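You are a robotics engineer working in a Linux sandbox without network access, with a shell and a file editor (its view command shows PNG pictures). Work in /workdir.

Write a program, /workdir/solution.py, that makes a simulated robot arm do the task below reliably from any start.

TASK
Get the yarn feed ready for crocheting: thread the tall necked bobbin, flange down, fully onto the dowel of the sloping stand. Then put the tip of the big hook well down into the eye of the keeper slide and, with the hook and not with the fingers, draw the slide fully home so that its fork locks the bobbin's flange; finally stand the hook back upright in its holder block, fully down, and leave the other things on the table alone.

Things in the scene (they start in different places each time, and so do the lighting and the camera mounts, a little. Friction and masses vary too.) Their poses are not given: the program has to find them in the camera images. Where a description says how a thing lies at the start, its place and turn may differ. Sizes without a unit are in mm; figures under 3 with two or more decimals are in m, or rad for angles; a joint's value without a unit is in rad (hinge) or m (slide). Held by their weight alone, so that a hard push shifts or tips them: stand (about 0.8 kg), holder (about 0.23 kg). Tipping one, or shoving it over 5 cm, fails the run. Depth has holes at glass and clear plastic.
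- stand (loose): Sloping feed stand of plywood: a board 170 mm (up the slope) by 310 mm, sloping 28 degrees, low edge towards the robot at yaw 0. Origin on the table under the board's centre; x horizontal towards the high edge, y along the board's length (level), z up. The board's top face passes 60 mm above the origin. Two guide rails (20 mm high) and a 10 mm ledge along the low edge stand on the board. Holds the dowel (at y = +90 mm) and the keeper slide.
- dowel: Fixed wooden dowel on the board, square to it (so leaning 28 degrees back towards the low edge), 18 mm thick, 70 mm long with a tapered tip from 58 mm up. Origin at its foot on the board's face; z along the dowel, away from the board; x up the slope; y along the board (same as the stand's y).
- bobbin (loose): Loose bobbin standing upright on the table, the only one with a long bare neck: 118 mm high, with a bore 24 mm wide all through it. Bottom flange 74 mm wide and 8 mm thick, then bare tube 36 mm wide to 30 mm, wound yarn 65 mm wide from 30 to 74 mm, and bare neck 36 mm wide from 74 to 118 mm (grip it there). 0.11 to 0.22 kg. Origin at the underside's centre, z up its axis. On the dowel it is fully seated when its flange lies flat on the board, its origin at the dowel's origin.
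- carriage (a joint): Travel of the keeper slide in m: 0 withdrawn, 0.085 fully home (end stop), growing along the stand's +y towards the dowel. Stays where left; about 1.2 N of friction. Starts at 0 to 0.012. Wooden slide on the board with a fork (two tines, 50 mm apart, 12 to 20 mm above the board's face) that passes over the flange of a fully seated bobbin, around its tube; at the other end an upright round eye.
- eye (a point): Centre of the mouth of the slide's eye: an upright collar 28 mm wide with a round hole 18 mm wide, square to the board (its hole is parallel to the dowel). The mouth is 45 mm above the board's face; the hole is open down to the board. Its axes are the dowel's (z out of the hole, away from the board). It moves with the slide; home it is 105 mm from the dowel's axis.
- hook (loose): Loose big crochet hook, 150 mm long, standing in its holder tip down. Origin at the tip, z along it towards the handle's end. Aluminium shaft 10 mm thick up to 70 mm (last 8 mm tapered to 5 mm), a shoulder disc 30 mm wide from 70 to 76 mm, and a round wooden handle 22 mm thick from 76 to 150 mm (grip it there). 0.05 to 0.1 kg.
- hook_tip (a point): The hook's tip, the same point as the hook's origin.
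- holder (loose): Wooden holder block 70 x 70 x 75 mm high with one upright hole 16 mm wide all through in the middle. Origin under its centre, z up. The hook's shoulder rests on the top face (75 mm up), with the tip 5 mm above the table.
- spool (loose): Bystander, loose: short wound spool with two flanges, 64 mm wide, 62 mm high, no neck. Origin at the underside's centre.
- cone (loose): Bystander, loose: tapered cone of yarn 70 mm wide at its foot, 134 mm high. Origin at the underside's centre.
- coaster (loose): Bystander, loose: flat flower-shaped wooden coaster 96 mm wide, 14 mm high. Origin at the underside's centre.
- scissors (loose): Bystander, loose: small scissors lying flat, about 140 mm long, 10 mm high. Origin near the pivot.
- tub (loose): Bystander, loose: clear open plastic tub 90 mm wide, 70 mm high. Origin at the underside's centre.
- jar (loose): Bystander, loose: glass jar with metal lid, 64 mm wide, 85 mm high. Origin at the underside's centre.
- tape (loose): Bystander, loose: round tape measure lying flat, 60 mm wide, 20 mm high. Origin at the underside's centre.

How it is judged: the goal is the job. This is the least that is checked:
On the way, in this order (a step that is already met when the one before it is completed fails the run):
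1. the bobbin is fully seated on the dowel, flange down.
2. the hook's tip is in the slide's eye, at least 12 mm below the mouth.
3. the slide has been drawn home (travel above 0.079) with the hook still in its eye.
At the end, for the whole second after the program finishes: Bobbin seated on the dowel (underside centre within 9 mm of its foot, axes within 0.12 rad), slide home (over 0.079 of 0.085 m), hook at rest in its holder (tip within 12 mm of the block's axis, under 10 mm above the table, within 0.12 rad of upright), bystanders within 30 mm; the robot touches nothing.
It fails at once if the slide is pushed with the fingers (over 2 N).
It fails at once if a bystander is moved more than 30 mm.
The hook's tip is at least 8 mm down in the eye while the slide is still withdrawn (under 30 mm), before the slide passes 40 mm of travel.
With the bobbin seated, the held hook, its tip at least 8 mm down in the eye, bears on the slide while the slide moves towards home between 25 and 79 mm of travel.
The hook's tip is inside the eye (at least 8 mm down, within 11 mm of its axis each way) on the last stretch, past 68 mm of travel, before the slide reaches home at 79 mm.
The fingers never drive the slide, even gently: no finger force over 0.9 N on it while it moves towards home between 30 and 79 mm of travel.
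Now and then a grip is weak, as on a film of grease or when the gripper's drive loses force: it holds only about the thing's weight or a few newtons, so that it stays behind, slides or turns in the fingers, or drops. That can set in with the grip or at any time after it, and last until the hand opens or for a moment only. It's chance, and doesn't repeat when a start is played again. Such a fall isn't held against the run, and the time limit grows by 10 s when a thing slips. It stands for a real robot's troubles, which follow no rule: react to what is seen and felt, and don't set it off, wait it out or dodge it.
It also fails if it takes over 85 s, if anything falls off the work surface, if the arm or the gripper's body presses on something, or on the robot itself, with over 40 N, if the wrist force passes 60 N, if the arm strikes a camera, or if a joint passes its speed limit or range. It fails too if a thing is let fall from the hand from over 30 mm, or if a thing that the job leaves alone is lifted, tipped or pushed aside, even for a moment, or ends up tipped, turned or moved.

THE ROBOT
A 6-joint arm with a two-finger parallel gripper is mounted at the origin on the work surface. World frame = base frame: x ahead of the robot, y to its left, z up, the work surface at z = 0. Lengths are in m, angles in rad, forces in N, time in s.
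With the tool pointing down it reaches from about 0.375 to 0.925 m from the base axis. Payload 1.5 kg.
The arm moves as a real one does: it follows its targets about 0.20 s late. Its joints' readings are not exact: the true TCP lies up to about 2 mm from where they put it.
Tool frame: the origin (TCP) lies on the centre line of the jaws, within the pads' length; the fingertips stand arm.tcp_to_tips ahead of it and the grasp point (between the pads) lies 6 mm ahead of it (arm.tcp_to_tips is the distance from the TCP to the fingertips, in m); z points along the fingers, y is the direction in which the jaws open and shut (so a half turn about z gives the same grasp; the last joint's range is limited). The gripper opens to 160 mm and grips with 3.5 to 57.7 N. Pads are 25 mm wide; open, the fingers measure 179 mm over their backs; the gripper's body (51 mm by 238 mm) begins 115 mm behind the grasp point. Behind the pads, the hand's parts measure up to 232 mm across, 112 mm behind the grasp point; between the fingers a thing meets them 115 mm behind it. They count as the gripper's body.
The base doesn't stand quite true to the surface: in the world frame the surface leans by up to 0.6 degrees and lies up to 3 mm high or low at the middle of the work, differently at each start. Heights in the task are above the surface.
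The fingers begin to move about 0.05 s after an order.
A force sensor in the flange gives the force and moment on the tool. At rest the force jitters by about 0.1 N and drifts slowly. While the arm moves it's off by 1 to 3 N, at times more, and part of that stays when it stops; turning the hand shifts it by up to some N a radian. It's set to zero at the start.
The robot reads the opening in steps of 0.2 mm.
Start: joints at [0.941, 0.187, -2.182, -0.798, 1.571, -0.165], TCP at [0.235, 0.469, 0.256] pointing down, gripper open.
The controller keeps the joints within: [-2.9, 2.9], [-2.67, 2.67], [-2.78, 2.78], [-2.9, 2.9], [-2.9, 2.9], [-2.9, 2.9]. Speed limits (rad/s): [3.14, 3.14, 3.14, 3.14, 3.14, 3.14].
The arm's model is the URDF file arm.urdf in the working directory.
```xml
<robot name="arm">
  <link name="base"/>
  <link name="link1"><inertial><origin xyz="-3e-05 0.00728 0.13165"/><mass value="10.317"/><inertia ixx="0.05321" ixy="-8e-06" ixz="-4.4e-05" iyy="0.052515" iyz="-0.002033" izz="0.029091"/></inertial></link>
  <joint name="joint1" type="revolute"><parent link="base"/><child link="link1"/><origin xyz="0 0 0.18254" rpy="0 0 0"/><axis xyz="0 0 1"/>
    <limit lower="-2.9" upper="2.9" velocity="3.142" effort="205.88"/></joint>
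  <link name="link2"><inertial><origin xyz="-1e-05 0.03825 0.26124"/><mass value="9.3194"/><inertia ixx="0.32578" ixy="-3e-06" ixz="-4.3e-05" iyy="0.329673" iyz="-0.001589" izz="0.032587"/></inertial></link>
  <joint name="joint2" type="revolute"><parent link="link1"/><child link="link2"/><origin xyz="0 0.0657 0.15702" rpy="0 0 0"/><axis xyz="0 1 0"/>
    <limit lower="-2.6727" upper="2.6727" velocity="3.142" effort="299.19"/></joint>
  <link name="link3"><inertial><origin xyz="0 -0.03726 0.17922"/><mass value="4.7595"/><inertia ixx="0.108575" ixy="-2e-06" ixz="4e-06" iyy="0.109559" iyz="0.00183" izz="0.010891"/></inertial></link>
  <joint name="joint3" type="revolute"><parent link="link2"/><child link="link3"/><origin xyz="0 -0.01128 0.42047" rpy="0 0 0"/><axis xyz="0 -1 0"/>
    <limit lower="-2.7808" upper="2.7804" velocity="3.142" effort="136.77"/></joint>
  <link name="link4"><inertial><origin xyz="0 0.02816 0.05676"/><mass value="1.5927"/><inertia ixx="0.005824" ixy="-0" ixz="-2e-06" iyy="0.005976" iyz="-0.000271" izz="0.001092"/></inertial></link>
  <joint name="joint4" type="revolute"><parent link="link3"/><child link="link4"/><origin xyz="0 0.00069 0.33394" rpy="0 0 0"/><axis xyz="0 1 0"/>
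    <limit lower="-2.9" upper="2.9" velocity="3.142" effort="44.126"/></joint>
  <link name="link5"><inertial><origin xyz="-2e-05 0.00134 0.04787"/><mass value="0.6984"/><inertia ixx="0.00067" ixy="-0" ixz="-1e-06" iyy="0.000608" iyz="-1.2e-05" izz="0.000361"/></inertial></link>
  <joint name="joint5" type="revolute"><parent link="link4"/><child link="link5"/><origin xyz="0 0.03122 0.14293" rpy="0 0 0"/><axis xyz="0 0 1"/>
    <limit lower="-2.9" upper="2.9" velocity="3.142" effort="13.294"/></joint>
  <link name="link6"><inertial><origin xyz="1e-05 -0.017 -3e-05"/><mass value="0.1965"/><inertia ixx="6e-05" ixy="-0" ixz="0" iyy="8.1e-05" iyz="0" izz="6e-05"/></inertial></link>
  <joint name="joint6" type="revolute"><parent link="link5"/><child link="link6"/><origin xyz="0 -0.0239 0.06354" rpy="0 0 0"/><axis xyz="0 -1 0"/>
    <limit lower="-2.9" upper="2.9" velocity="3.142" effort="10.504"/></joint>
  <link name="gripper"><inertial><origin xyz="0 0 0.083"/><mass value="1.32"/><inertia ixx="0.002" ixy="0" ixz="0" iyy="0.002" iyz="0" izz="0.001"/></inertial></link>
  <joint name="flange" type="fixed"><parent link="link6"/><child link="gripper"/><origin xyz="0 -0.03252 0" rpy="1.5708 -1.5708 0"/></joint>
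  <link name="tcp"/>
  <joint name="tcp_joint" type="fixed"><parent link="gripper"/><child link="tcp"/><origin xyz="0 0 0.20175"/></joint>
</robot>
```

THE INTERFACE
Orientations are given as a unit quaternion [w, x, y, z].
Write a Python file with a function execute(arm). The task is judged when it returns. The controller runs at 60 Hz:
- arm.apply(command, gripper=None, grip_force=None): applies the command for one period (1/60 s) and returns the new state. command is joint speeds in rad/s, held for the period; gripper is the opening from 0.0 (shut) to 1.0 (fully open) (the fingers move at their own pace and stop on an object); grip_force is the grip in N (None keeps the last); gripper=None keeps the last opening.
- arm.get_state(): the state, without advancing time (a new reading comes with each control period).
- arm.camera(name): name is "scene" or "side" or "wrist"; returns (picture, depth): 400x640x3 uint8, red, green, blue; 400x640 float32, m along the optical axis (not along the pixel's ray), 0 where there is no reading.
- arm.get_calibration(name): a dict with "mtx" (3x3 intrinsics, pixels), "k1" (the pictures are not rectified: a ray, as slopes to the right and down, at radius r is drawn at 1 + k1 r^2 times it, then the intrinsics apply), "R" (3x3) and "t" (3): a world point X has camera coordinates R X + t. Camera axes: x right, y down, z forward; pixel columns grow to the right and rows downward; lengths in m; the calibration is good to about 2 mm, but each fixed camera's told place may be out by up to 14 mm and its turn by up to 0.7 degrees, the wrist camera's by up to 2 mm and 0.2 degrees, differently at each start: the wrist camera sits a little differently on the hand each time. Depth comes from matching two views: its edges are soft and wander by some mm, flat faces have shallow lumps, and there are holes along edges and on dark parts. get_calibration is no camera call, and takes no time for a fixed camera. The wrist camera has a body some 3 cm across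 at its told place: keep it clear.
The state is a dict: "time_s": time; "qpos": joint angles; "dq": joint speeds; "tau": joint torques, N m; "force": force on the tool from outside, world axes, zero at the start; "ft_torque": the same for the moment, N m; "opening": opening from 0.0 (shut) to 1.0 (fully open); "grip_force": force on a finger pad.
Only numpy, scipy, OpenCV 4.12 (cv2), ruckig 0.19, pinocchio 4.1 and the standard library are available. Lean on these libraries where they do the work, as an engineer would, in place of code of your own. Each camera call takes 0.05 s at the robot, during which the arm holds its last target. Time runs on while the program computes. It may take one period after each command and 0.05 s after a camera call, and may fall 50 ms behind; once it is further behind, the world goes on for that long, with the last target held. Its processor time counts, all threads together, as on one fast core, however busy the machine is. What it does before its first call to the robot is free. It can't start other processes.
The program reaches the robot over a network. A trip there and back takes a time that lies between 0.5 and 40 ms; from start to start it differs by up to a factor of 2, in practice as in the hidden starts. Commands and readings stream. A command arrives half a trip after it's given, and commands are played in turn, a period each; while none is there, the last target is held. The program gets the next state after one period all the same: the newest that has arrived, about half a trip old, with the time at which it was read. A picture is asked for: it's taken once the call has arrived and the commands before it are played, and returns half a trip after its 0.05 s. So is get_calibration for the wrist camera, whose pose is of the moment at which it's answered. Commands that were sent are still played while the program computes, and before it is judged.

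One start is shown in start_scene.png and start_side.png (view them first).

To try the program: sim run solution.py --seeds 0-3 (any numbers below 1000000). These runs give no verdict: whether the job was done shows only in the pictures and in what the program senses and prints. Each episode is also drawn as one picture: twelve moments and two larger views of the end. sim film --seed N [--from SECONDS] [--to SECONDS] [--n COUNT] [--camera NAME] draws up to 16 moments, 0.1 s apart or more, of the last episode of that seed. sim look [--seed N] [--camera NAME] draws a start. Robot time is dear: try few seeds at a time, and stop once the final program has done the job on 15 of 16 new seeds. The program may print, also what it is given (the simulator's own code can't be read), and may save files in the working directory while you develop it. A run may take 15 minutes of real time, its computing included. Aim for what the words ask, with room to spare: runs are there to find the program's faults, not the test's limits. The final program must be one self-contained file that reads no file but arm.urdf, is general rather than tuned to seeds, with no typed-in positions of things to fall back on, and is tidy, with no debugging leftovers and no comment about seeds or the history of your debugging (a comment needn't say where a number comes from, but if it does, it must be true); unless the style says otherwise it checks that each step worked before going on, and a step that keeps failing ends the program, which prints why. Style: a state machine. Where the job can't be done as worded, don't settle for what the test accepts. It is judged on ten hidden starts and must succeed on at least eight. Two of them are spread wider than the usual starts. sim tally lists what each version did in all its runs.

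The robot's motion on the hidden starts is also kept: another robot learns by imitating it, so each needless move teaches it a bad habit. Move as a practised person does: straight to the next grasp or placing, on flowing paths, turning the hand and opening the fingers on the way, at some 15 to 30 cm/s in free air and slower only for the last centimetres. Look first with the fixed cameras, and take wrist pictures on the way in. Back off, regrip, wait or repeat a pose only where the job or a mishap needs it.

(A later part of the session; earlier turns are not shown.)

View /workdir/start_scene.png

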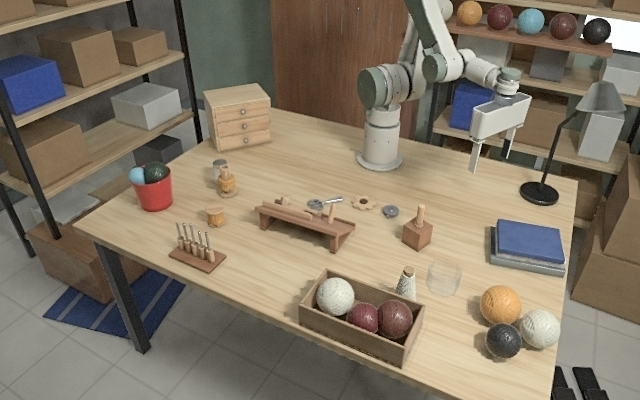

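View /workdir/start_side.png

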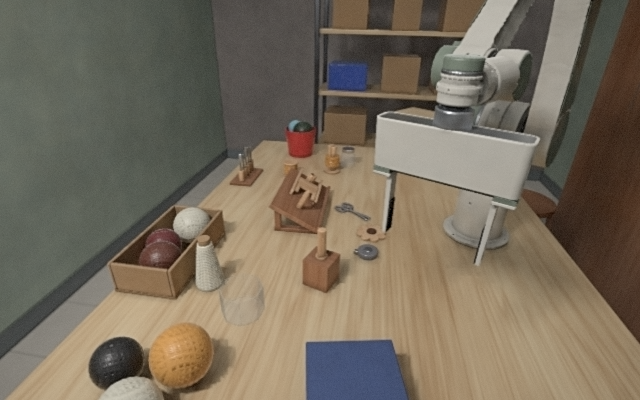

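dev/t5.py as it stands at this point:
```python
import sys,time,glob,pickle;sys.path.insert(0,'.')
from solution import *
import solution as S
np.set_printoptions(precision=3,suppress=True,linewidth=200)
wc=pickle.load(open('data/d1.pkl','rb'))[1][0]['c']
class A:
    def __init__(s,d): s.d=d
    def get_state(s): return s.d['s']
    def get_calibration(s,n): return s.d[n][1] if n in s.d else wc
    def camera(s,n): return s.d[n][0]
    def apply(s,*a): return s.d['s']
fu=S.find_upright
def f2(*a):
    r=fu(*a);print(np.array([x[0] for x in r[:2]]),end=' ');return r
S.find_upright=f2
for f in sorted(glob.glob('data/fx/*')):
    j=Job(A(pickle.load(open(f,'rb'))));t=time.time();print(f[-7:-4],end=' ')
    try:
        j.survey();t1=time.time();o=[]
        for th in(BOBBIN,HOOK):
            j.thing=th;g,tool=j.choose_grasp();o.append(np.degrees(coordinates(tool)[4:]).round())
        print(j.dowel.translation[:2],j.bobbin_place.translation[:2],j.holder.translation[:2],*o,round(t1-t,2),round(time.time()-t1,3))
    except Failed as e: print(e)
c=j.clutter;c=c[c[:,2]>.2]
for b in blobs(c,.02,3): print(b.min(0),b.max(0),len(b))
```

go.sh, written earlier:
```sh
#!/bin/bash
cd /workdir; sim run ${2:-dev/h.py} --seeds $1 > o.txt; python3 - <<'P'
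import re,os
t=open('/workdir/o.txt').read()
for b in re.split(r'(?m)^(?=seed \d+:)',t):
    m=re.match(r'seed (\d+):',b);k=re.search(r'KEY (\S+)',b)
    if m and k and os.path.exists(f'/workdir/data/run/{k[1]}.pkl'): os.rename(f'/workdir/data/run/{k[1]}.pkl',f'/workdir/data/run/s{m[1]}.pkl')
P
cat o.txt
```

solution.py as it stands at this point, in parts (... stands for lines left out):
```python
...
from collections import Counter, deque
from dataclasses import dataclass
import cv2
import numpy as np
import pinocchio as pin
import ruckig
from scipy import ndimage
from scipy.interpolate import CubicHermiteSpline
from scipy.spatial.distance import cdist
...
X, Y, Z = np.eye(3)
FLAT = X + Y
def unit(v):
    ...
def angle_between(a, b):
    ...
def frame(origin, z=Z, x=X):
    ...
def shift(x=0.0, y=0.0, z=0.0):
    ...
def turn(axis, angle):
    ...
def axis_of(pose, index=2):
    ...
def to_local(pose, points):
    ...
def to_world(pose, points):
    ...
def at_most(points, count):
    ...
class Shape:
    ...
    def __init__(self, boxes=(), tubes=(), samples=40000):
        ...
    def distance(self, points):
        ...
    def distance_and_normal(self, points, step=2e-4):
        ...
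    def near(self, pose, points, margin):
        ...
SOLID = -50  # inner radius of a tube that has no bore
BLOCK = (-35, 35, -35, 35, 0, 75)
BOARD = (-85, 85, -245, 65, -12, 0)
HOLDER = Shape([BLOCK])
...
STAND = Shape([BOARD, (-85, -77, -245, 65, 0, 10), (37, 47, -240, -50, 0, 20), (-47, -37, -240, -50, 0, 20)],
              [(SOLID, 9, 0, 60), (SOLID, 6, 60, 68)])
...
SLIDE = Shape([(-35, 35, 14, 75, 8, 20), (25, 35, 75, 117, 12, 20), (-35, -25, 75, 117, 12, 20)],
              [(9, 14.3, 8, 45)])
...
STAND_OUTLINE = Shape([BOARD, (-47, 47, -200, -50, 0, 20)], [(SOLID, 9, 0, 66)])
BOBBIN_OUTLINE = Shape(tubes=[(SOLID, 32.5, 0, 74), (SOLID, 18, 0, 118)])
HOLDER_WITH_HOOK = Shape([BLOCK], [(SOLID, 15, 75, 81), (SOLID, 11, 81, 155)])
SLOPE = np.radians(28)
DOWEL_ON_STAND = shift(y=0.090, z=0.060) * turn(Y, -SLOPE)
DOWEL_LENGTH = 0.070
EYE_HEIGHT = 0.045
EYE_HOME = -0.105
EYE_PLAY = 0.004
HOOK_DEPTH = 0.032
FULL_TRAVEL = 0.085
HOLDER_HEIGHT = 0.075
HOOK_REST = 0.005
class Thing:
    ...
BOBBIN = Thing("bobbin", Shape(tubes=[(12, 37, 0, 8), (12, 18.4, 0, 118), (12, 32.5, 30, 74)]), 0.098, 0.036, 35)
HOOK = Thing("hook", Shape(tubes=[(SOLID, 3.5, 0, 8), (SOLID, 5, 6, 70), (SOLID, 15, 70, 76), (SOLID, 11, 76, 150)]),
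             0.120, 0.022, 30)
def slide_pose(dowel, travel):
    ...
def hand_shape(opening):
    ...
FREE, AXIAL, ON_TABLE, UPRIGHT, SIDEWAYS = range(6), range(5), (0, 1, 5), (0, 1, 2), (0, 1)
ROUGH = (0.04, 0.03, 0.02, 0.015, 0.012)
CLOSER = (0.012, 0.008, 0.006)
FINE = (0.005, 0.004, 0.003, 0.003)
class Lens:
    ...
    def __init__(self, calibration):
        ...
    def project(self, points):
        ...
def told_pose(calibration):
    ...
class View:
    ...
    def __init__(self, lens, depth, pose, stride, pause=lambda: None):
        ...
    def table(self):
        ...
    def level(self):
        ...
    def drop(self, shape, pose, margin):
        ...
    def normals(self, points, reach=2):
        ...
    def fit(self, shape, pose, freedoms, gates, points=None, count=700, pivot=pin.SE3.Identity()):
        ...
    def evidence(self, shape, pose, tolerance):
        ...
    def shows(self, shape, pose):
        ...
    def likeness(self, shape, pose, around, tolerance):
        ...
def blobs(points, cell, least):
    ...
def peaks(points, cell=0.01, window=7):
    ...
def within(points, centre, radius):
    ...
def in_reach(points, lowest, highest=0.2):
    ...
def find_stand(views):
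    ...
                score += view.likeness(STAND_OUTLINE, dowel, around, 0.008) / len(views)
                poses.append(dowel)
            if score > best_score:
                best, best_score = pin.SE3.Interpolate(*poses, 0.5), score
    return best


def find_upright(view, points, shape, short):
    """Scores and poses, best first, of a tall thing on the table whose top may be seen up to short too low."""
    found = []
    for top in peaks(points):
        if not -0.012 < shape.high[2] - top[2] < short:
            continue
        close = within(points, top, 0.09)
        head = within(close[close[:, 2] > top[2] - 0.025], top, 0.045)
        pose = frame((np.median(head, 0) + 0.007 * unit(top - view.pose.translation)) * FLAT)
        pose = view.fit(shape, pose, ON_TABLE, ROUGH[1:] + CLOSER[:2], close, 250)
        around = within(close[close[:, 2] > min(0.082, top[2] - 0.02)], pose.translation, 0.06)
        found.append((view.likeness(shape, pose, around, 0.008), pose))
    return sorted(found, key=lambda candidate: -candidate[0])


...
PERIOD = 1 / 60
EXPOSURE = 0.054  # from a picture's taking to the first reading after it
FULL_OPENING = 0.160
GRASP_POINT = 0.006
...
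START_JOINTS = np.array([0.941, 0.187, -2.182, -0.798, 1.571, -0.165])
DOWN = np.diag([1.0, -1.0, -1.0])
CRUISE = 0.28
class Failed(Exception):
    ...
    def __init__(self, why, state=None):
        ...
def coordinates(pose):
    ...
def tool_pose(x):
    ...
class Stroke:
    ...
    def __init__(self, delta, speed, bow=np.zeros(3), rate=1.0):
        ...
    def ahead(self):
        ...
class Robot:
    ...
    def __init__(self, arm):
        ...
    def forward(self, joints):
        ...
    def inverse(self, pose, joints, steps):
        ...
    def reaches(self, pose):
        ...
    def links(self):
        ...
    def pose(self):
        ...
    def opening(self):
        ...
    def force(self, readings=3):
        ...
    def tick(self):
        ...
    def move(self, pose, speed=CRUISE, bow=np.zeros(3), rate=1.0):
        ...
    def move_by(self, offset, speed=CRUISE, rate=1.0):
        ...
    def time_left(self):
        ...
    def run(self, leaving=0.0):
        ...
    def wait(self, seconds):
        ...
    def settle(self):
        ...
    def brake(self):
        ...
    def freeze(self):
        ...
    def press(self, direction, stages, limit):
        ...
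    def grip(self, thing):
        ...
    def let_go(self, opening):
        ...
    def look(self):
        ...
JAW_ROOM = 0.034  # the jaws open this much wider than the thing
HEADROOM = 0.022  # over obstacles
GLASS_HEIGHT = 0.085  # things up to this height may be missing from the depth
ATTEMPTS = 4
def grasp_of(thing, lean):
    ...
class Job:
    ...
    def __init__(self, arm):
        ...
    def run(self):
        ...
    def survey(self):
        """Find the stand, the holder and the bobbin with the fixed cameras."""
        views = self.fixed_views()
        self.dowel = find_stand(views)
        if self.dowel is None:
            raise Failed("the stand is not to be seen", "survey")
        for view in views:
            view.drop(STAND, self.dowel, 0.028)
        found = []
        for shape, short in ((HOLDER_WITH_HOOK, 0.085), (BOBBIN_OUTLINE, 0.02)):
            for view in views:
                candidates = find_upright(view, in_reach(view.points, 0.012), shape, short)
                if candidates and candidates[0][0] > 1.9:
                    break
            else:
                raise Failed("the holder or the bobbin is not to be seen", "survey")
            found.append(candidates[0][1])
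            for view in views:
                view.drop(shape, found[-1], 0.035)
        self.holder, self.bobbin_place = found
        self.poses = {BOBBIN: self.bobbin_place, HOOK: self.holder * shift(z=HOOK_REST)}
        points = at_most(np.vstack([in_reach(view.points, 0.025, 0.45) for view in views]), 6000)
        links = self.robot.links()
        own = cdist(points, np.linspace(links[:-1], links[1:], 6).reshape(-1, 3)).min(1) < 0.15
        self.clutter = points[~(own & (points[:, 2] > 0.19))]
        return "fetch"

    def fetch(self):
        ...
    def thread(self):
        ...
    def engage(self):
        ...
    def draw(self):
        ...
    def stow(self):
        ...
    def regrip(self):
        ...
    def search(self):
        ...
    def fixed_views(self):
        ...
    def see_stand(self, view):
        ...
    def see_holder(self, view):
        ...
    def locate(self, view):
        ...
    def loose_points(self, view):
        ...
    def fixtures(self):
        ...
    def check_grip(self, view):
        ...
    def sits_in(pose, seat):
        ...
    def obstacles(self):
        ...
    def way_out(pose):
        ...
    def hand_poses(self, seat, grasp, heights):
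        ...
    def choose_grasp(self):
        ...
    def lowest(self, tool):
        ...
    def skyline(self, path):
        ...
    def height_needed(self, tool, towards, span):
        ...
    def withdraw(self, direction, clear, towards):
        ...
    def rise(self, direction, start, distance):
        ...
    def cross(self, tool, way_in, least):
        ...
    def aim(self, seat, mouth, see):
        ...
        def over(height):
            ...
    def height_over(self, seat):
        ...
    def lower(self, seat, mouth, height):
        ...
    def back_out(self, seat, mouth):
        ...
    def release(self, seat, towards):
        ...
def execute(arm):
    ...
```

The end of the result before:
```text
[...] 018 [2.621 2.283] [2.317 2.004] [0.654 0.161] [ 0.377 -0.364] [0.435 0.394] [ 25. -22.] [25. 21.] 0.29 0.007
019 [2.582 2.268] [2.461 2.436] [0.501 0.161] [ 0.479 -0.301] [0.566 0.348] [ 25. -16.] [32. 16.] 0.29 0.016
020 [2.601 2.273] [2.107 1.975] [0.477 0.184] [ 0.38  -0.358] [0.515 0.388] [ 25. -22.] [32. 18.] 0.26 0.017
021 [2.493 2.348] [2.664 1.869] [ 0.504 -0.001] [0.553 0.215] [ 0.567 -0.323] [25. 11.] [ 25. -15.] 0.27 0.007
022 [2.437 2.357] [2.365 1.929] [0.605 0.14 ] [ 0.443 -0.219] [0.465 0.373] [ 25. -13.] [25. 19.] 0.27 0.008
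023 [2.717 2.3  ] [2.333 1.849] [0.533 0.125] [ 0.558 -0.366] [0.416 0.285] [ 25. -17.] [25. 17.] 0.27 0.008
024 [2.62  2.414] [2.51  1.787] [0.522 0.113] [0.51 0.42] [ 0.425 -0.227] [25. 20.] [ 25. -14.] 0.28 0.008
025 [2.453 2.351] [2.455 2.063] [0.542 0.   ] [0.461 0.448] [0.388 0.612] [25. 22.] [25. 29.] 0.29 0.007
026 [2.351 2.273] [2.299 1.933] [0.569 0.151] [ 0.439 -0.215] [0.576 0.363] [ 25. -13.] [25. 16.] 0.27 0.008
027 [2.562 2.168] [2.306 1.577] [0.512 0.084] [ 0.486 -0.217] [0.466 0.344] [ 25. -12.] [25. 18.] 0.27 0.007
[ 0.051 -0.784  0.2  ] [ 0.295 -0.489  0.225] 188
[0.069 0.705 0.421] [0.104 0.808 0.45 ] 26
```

```bash
cd /workdir; sed -i 's/(HOLDER_WITH_HOOK, 0.085)/(HOLDER_WITH_HOOK, 0.045)/' solution.py; sed -i 's/r=fu(\*a);print(np.array(\[x\[0\] for x in r\[:2\]\]),end=. .)/r=fu(*a);print(np.array([x[0] for x in r[:2]]),r[1][1].translation[:2] if len(r)>1 else "",end=" ")/' dev/t5.py; python3 dev/t5.py | cut -c1-100
```

```text
000 [2.503 1.132] [ 0.736 -0.315] [2.476 1.888] [ 0.524 -0.183] [ 0.587 -0.007] [0.437 0.246] [ 0.54
001 [2.608 0.914] [0.689 0.634] [2.228 1.671] [0.875 0.225] [0.46  0.164] [ 0.515 -0.306] [0.495 0.4
002 [2.559 0.967] [0.852 0.403] [2.387 1.744] [ 0.461 -0.173] [0.524 0.001] [ 0.54  -0.326] [0.492 0
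003 [2.566 1.598] [ 0.724 -0.393] [2.652 1.905] [ 0.627 -0.076] [0.619 0.122] [0.476 0.241] [ 0.527 
004 [2.603 1.64 ] [0.708 0.327] [2.606 2.235] [0.688 0.724] [0.615 0.084] [0.445 0.41 ] [ 0.425 -0.3
005 [2.608 1.723] [0.715 0.325] [2.418 1.934] [ 0.586 -0.157] [0.612 0.046] [0.412 0.411] [ 0.611 -0
006 [2.716 1.446] [ 0.667 -0.381] [2.363 1.515] [0.878 0.222] [0.648 0.003] [ 0.454 -0.245] [0.57  0
007 [2.814 1.349] [ 0.737 -0.346] [2.324 1.942] [ 0.646 -0.137] [0.68 0.05] [ 0.536 -0.438] [0.545 0
008 [2.569 1.055] [0.47  0.354] [2.412 1.627] [0.697 0.624] [0.559 0.038] [0.473 0.363] [ 0.5   -0.4
009 [2.82  1.081] [0.67 0.64] [2.369 1.984] [ 0.629 -0.091] [0.625 0.096] [ 0.482 -0.244] [0.534 0.2
010 [2.703 1.453] [0.496 0.433] [2.66  1.943] [ 0.491 -0.041] [0.529 0.148] [0.497 0.428] [ 0.486 -0
011 [2.394 0.934] [0.663 0.618] [2.633 2.383] [0.682 0.715] [0.545 0.033] [0.368 0.36 ] [ 0.382 -0.4
012 [2.78 1.01] [0.68  0.631] [2.393 1.889] [ 0.667 -0.153] [0.701 0.035] [ 0.42  -0.242] [0.428 0.4
013 [2.649 1.716] [0.497 0.374] [2.537 1.905] [ 0.608 -0.083] [0.634 0.111] [0.5   0.368] [ 0.473 -0
014 [2.624 1.821] [0.721 0.356] [2.067 1.776] [ 0.349 -0.362] the bobbin cannot be reached
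015 [2.739 1.375] [0.429 0.3  ] [2.547 2.004] [0.542 0.031] [0.592 0.214] [0.43  0.301] [ 0.451 -0.2
016 [2.791 1.042] [ 0.542 -0.247] [2.417 2.012] [ 0.577 -0.066] [0.597 0.112] [ 0.545 -0.253] [0.381
017 [2.782 0.843] [0.684 0.626] [2.288 1.521] [0.69  0.628] [ 0.621 -0.063] [ 0.505 -0.375] [0.352 0
018 [2.621 1.185] [ 0.753 -0.399] [2.317 2.004] [ 0.607 -0.025] [0.654 0.161] [ 0.377 -0.364] [0.435
019 [2.582 0.973] [0.665 0.634] [2.461 2.436] [0.679 0.729] [0.501 0.161] [ 0.479 -0.301] [0.566 0.3
020 [2.601 0.808] [0.862 0.217] [2.107 1.975] [ 0.463 -0.014] [0.477 0.184] [ 0.38  -0.358] [0.515 0
021 [2.493 0.931] [0.678 0.632] [2.664 1.869] [ 0.449 -0.183] [ 0.504 -0.001] [0.553 0.215] [ 0.567 
022 [2.437 0.972] [0.667 0.641] [2.365 1.929] [ 0.607 -0.05 ] [0.605 0.14 ] [ 0.443 -0.219] [0.465 0
023 [2.717 0.983] [0.671 0.64 ] [2.333 1.849] [ 0.491 -0.05 ] [0.533 0.125] [ 0.558 -0.366] [0.416 0
024 [2.62  1.174] [0.684 0.323] [2.51  1.787] [ 0.521 -0.079] [0.522 0.113] [0.51 0.42] [ 0.425 -0.2
025 [2.351 1.629] [0.687 0.326] [2.455 2.063] [0.681 0.727] [0.542 0.   ] [0.461 0.448] [ 0.334 -0.3
026 [2.351 1.594] [0.719 0.399] [2.299 1.933] [ 0.562 -0.028] [0.569 0.151] [ 0.439 -0.215] [0.576 0
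027 [2.562 1.784] [0.733 0.341] [2.306 1.577] [0.695 0.636] [0.512 0.084] [ 0.486 -0.217] [0.466 0.3
[ 0.051 -0.784  0.2  ] [ 0.295 -0.489  0.225] 188
[0.069 0.705 0.421] [0.104 0.808 0.45 ] 26
```

```bash
cd /workdir; python3 - <<'E'
s=open('solution.py').read()
s=s.replace('''            view.drop(STAND, self.dowel, 0.028)
''','''            view.drop(STAND, self.dowel, 0.028)
            view.drop(SLIDE, slide_pose(self.dowel, self.travel), 0.04)
''')
s=s.replace('''            for view in views:
                candidates = find_upright(view, in_reach(view.points, 0.012), shape, short)
                if candidates and candidates[0][0] > 1.9:
                    break
            else:
                raise Failed("the holder or the bobbin is not to be seen", "survey")
            found.append(candidates[0][1])
''','''            candidates = []
            for view in views:
                candidates += find_upright(view, shape, short)
                score, pose = max(candidates, key=lambda candidate: candidate[0], default=(0, None))
                if score > 2.0:
                    break
            if score < 1.3:
                raise Failed("the holder or the bobbin is not to be seen", "survey")
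            found.append(pose)
''').replace("view.drop(shape, found[-1], 0.035)","view.drop(shape, pose, 0.04)")
s=s.replace('''def find_upright(view, points, shape, short):
    """Scores and poses, best first, of a tall thing on the table whose top may be seen up to short too low."""
    found = []
    for top in peaks(points):
        if not -0.012 < shape.high[2] - top[2] < short:''','''def find_upright(view, shape, short):
    """Scores and poses of where a tall thing may stand; its top may be seen up to short too low."""
    points = in_reach(view.points, 0.012)
    found = []
    for top in peaks(points):
        if not -0.012 < shape.high[2] - top[2] < short or np.hypot(top[0], top[1]) > 0.88:''').replace('''    return sorted(found, key=lambda candidate: -candidate[0])''','    return found')
open('solution.py','w').write(s)
E
sed -i 's/r=fu(\*a);/r=sorted(fu(*a),key=lambda c:-c[0]);/' dev/t5.py; python3 dev/t5.py | cut -c1-150; dev/go.sh 1
```

```text
000 [2.503 1.132] [ 0.736 -0.315] [2.476 1.503] [0.853 0.224] [ 0.587 -0.007] [0.437 0.246] [ 0.545 -0.363] [25. 15.] [ 25. -17.] 0.29 0.008
001 [2.608 0.872] [ 0.51  -0.308] [2.228]  [0.46  0.164] [ 0.515 -0.306] [0.495 0.412] [ 32. -15.] [32. 20.] 0.28 0.023
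002 [2.559 0.777] [0.856 0.236] [2.387 1.545] [0.862 0.236] [0.524 0.001] [ 0.54  -0.326] [0.492 0.38 ] [ 25. -16.] [25. 19.] 0.3 0.009
003 [2.566 1.598] [ 0.724 -0.393] [2.652 1.515] [0.869 0.219] [0.619 0.122] [0.476 0.241] [ 0.527 -0.402] [25. 13.] [ 25. -19.] 0.3 0.009
004 [2.603 1.64 ] [0.708 0.327] [2.606]  [0.615 0.084] [0.445 0.41 ] [ 0.425 -0.337] [25. 21.] [ 25. -19.] 0.27 0.009
005 [2.608 1.723] [0.715 0.325] [2.418]  [0.612 0.046] [0.412 0.411] [ 0.611 -0.307] [25. 22.] [ 25. -13.] 0.27 0.009
006 [2.716 1.446] [ 0.667 -0.381] [2.363]  [0.648 0.003] [ 0.454 -0.245] [0.57  0.402] [ 25. -14.] [25. 18.] 0.28 0.009
007 [2.814 1.349] [ 0.737 -0.346] [2.324 1.51 ] [0.855 0.228] [0.68 0.05] [ 0.536 -0.438] [0.545 0.303] [ 25. -20.] [25. 15.] 0.29 0.01
008 [2.569 1.055] [0.47  0.354] [2.412]  [0.559 0.038] [0.473 0.363] [ 0.5   -0.442] [25. 19.] [ 25. -21.] 0.28 0.009
009 [2.82  0.833] [ 0.479 -0.252] [2.369 1.509] [0.859 0.228] [0.625 0.096] [ 0.482 -0.244] [0.534 0.246] [ 25. -13.] [25. 12.] 0.28 0.009
010 [2.703 1.453] [0.496 0.433] [2.66]  [0.529 0.148] [0.497 0.428] [ 0.486 -0.231] [25. 20.] [ 25. -13.] 0.28 0.007
011 [2.394 0.899] [0.854 0.209] [2.633 1.496] [0.857 0.208] [0.545 0.033] [0.368 0.36 ] [ 0.382 -0.466] [25. 22.] [ 25. -25.] 0.28 0.009
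012 [2.78  0.986] [ 0.415 -0.232] [2.393]  [0.701 0.035] [ 0.42  -0.242] [0.428 0.403] [ 25. -15.] [25. 22.] 0.28 0.009
013 [2.649 1.716] [0.497 0.374] [2.537 1.577] [0.864 0.222] [0.634 0.111] [0.5   0.368] [ 0.473 -0.353] [25. 18.] [ 25. -18.] 0.29 0.009
014 [2.624 1.821] [0.721 0.356] [1.776 1.546] [0.865 0.234] [2.198]  [0.618 0.192] [ 0.363 -0.375] [0.526 0.414] [ 25. -23.] [25. 19.] 0.3 0.009
015 [2.739 1.375] [0.429 0.3  ] [2.547 1.484] [0.861 0.229] [0.592 0.214] [0.43  0.301] [ 0.451 -0.243] [25. 18.] [ 25. -14.] 0.29 0.009
016 [2.791 1.042] [ 0.542 -0.247] [2.417]  [0.597 0.112] [ 0.545 -0.253] [0.381 0.315] [ 25. -12.] [25. 20.] 0.28 0.01
017 [2.782 0.828] [0.642 0.327] [2.288]  [ 0.621 -0.063] [ 0.505 -0.375] [0.352 0.253] [ 25. -18.] [25. 18.] 0.27 0.009
018 [2.621 1.185] [ 0.753 -0.399] [2.317]  [0.654 0.161] [ 0.377 -0.364] [0.435 0.394] [ 25. -22.] [25. 21.] 0.28 0.009
019 [2.582 0.865] [0.849 0.224] [2.461 1.501] [0.853 0.222] [0.501 0.161] [ 0.479 -0.301] [0.566 0.348] [ 25. -16.] [32. 16.] 0.29 0.018
020 [2.601 0.808] [0.862 0.217] [2.107 1.537] [0.866 0.218] [0.477 0.184] [ 0.38  -0.358] [0.515 0.388] [ 25. -22.] [32. 18.] 0.27 0.023
021 [2.493 0.856] [ 0.677 -0.404] [2.664]  [ 0.504 -0.001] [0.553 0.215] [ 0.567 -0.323] [25. 11.] [ 25. -15.] 0.29 0.011
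022 [2.437 0.822] [0.848 0.237] [2.365 1.565] [0.852 0.233] [0.605 0.14 ] [ 0.443 -0.219] [0.465 0.373] [ 25. -13.] [25. 19.] 0.3 0.011
023 [2.717 0.844] [ 0.565 -0.37 ] [2.333 1.798] [ 0.834 -0.234] [0.533 0.125] [ 0.558 -0.366] [0.416 0.285] [ 25. -17.] [25. 17.] 0.29 0.01
024 [2.62  1.174] [0.684 0.323] [2.51]  [0.522 0.113] [0.51 0.42] [ 0.425 -0.227] [25. 20.] [ 25. -14.] 0.28 0.01
025 [2.351 1.629] [0.687 0.326] [2.455 1.543] [0.853 0.221] [0.542 0.   ] [0.461 0.448] [ 0.334 -0.358] [25. 22.] [ 25. -23.] 0.3 0.011
026 [2.351 1.594] [0.719 0.399] [2.299 0.821] [ 0.192 -0.788] [0.569 0.151] [ 0.439 -0.215] [0.576 0.363] [ 25. -13.] [25. 16.] 0.3 0.011
027 [2.562 1.784] [0.733 0.341] [2.306]  [0.512 0.084] [ 0.486 -0.217] [0.466 0.344] [ 25. -12.] [25. 18.] 0.28 0.011
[ 0.051 -0.784  0.2  ] [ 0.292 -0.489  0.225] 188
[0.07  0.709 0.421] [0.108 0.796 0.45 ] 27
seed 1: ran (26.57 s, 0.15 s of it while the program computed)
  peaks (forces smoothed over 0.04 s; joint_speed as a share of its limit): {'wrist_N': 10.08, 'joint_speed': 0.4}
  printed:
     0.00 == survey
     0.00 == fetch
     3.36    p2 bobbin True 0.56/0.06 [ 499.5 -308.8   -0.9]
     5.28    p3 bobbin True 0.65/0.02 [ 497.2 -307.6   27.1] inhand [-0.1 -0.5  6.7] lean 31.5 roll -0.1
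     5.28 == thread
     7.00    p4 bobbin True 0.63/0.03 [439.4  -7.5 149.4] inhand [-0.2 -0.6  6.6] lean 31.3 roll -0.3
     7.07    p4 stand True 0.64/0.03 [449.2 169.6  59.5]
             travel 1.9
     7.65    p5 bobbin True 0.63/0.02 [404.3 145.9 158.6] inhand [-0.1 -0.4  6.8] lean 31.4 roll 0.1
     7.68    p5 stand True 0.62/0.04 [448.9 168.   58.2]
             travel 3.6
     9.68    press True axial 8.2 lateral 1.8 short -1.4
    10.38    p6 stand True 0.54/0.02 [449.6 167.6  59.1]
             travel 4.3
    10.41    p6 bobbin True 0.63/0.02 [445.9 167.   57.1] inseat [-4.3  0.2 -0.1] 0.5deg
    10.41 == fetch
    11.56    p7 hwh True 0.71/0.07 [476.8 413.1  -0.8]
    13.54    p8 hook True 0.76/0.05 [475.3 411.2  30.4] inhand [ 0.2 -0.7  6.6] lean 31.8 roll -0.7
    13.54 == engage
    15.78    p9 hook True 0.82/0.08 [457.6  -6.  139.4] inhand [ 0.2 -0.5  6.5] lean 31.9 roll -0.6
    15.81    p9 stand True 0.62/0.04 [450.1 167.1  59.5]
             travel 5.7
    17.32    press False axial 2.0 lateral 2.3 short -0.5
    17.43    p10 hook True 0.76/0.06 [485.  -14.2  70.3] inhand [ 0.1 -0.5  6.5] lean 31.7 roll -0.5
    17.43 == draw
    19.18    press False axial 3.4 lateral 1.4 short -0.8
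    19.28    p11 hook True 0.76/0.08 [465.9  68.7  70.3] inhand [ 0.2 -0.5  6.5] lean 31.6 roll -0.7
    19.32    p11 stand True 0.59/0.02 [449.9 167.8  58.9]
             travel 86.1
    19.33 == stow
    21.95    p12 hook True 0.83/0.05 [474.4 400.4 115.9] inhand [ 0.2 -0.7  6.6] lean 32.0 roll -0.5
    21.97    p12 holder True 0.94/0.03 [475.2 411.5   0.1]
    23.98    press True axial 9.3 lateral 2.2 short -1.3
    24.68    p13 holder True 0.89/0.02 [475.7 411.9  -1. ]
    24.69    p13 hook True 0.73/0.03 [475.9 412.3   4.1] inseat [ 0.4 -0.1  5.1] 0.4deg
    Done: the bobbin is seated and locked, and the hook is back in its holder.
    KEY 0.212705 25.3
seed 1 drawn, picture: /workdir/pics/film_32_1.png
1 run
```

View /workdir/pics/film_32_1.png

```bash
cd /workdir; cat > dev/v.py <<'E'
# v.py seed pics... : overlays ; v.py seed plot
import sys,pickle;sys.path.insert(0,'.')
from solution import *
d=pickle.load(open(f'data/run/s{sys.argv[1]}.pkl','rb'));L=Lens(d['cal']['wrist'])
SH=dict(stand=STAND,holder=HOLDER,hwh=HOLDER_WITH_HOOK,bobbin=BOBBIN.shape,hook=HOOK.shape,slide=SLIDE)
def wire(sh):
    a=np.linspace(0,6.283,24);out=[np.c_[rr*np.cos(a),rr*np.sin(a),zz+0*a] for r,z in sh.tubes for zz in z for rr in r if rr>0]
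    return out+[np.array([[b[0][i],b[1][j],b[2][1]] for i,j in((0,0),(0,1),(1,1),(1,0),(0,0))]) for b in sh.boxes]
if sys.argv[2]=='plot':
    M=pin.buildModelFromUrdf('arm.urdf');D=M.createData();F=M.getFrameId('tcp')
    def fk(q): pin.framesForwardKinematics(M,D,q);return D.oMf[F].translation.copy()
    lg=d['log'];t=np.array([l[0]['time_s'] for l in lg]);P=np.array([fk(l[0]['qpos']) for l in lg]);Fo=np.array([l[0]['force'] for l in lg])
    v=np.r_[[0]*3,np.linalg.norm(P[3:]-P[:-3],axis=1)/np.maximum(t[3:]-t[:-3],1e-3)]
    t0,t1=(float(sys.argv[3]),float(sys.argv[4])) if len(sys.argv)>3 else (0,t[-1])
    rows=[('speed 0..0.4',[v],0,.4),('z 0..0.4',[P[:,2]],0,.4),('force +-10',Fo.T,-10,10),('open mm/grip N 0..80',[[l[0]['opening']*160 for l in lg],[l[0]['grip_force'] for l in lg]],0,80),('torque +-1',np.array([l[0]['ft_torque'] for l in lg]).T,-1,1)]
    im=np.full((220*len(rows),1600,3),255,np.uint8);X_=lambda t:(t-t0)/(t1-t0)*1600
    for s in range(int(t[-1])+1): cv2.line(im,(int(X_(s)),0),(int(X_(s)),9999),(225,)*3);cv2.putText(im,str(s),(int(X_(s)),im.shape[0]-4),0,.4,(0,0,0))
    for p in d['pics']: cv2.line(im,(int(X_(p['b']['time_s'])),0),(int(X_(p['b']['time_s'])),220),(0,200,255))
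    for k,(n,ys,lo,hi) in enumerate(rows):
        cv2.putText(im,n,(5,k*220+14),0,.5,(0,0,0))
        for f in(0,.25,.5,.75): cv2.line(im,(0,int(k*220+220*f)),(1600,int(k*220+220*f)),(0,0,0) if f==0 else (225,)*3)
        for y,c in zip(ys,((0,0,255),(0,160,0),(255,0,0))): cv2.polylines(im,[np.c_[X_(t),k*220+220*(hi-np.clip(y,lo,hi))/(hi-lo)].astype(np.int32)],False,c,1,cv2.LINE_AA)
    cv2.imwrite('m2.png',im)
else:
    ims=[];k=1.25 if len(sys.argv)>6 else 1.3
    for i in map(int,sys.argv[2:]):
        p=d['pics'][i];k=2;im=cv2.resize(p['im'][0][...,::-1],None,fx=k,fy=k,interpolation=cv2.INTER_CUBIC)
        for n,T in p['fits']:
            for w in wire(SH[n]):
                w=np.vstack([np.linspace(a,b,6) for a,b in zip(w[:-1],w[1:])])
                u=(L.project(to_world(pin.SE3(p['pose']).actInv(pin.SE3(T)),w))+.5)*k-.5
                cv2.polylines(im,[np.rint(u*16).astype(np.int32)],False,(0,255,0) if n in('bobbin','hook') else (255,0,0),1,cv2.LINE_AA,4)
        im=im[100:700,240:1040].copy();cv2.putText(im,str(i),(5,25),0,.8,(0,0,255),2);ims.append(im)
    if len(ims)%2: ims.append(0*ims[0])
    cv2.imwrite('m.png',np.vstack([np.hstack(ims[i:i+2]) for i in range(0,len(ims),2)]))
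E
python3 dev/v.py 1 5 6 9 11 12 13; python3 dev/v.py 1 plot
```

View /workdir/m.png

View /workdir/m2.png

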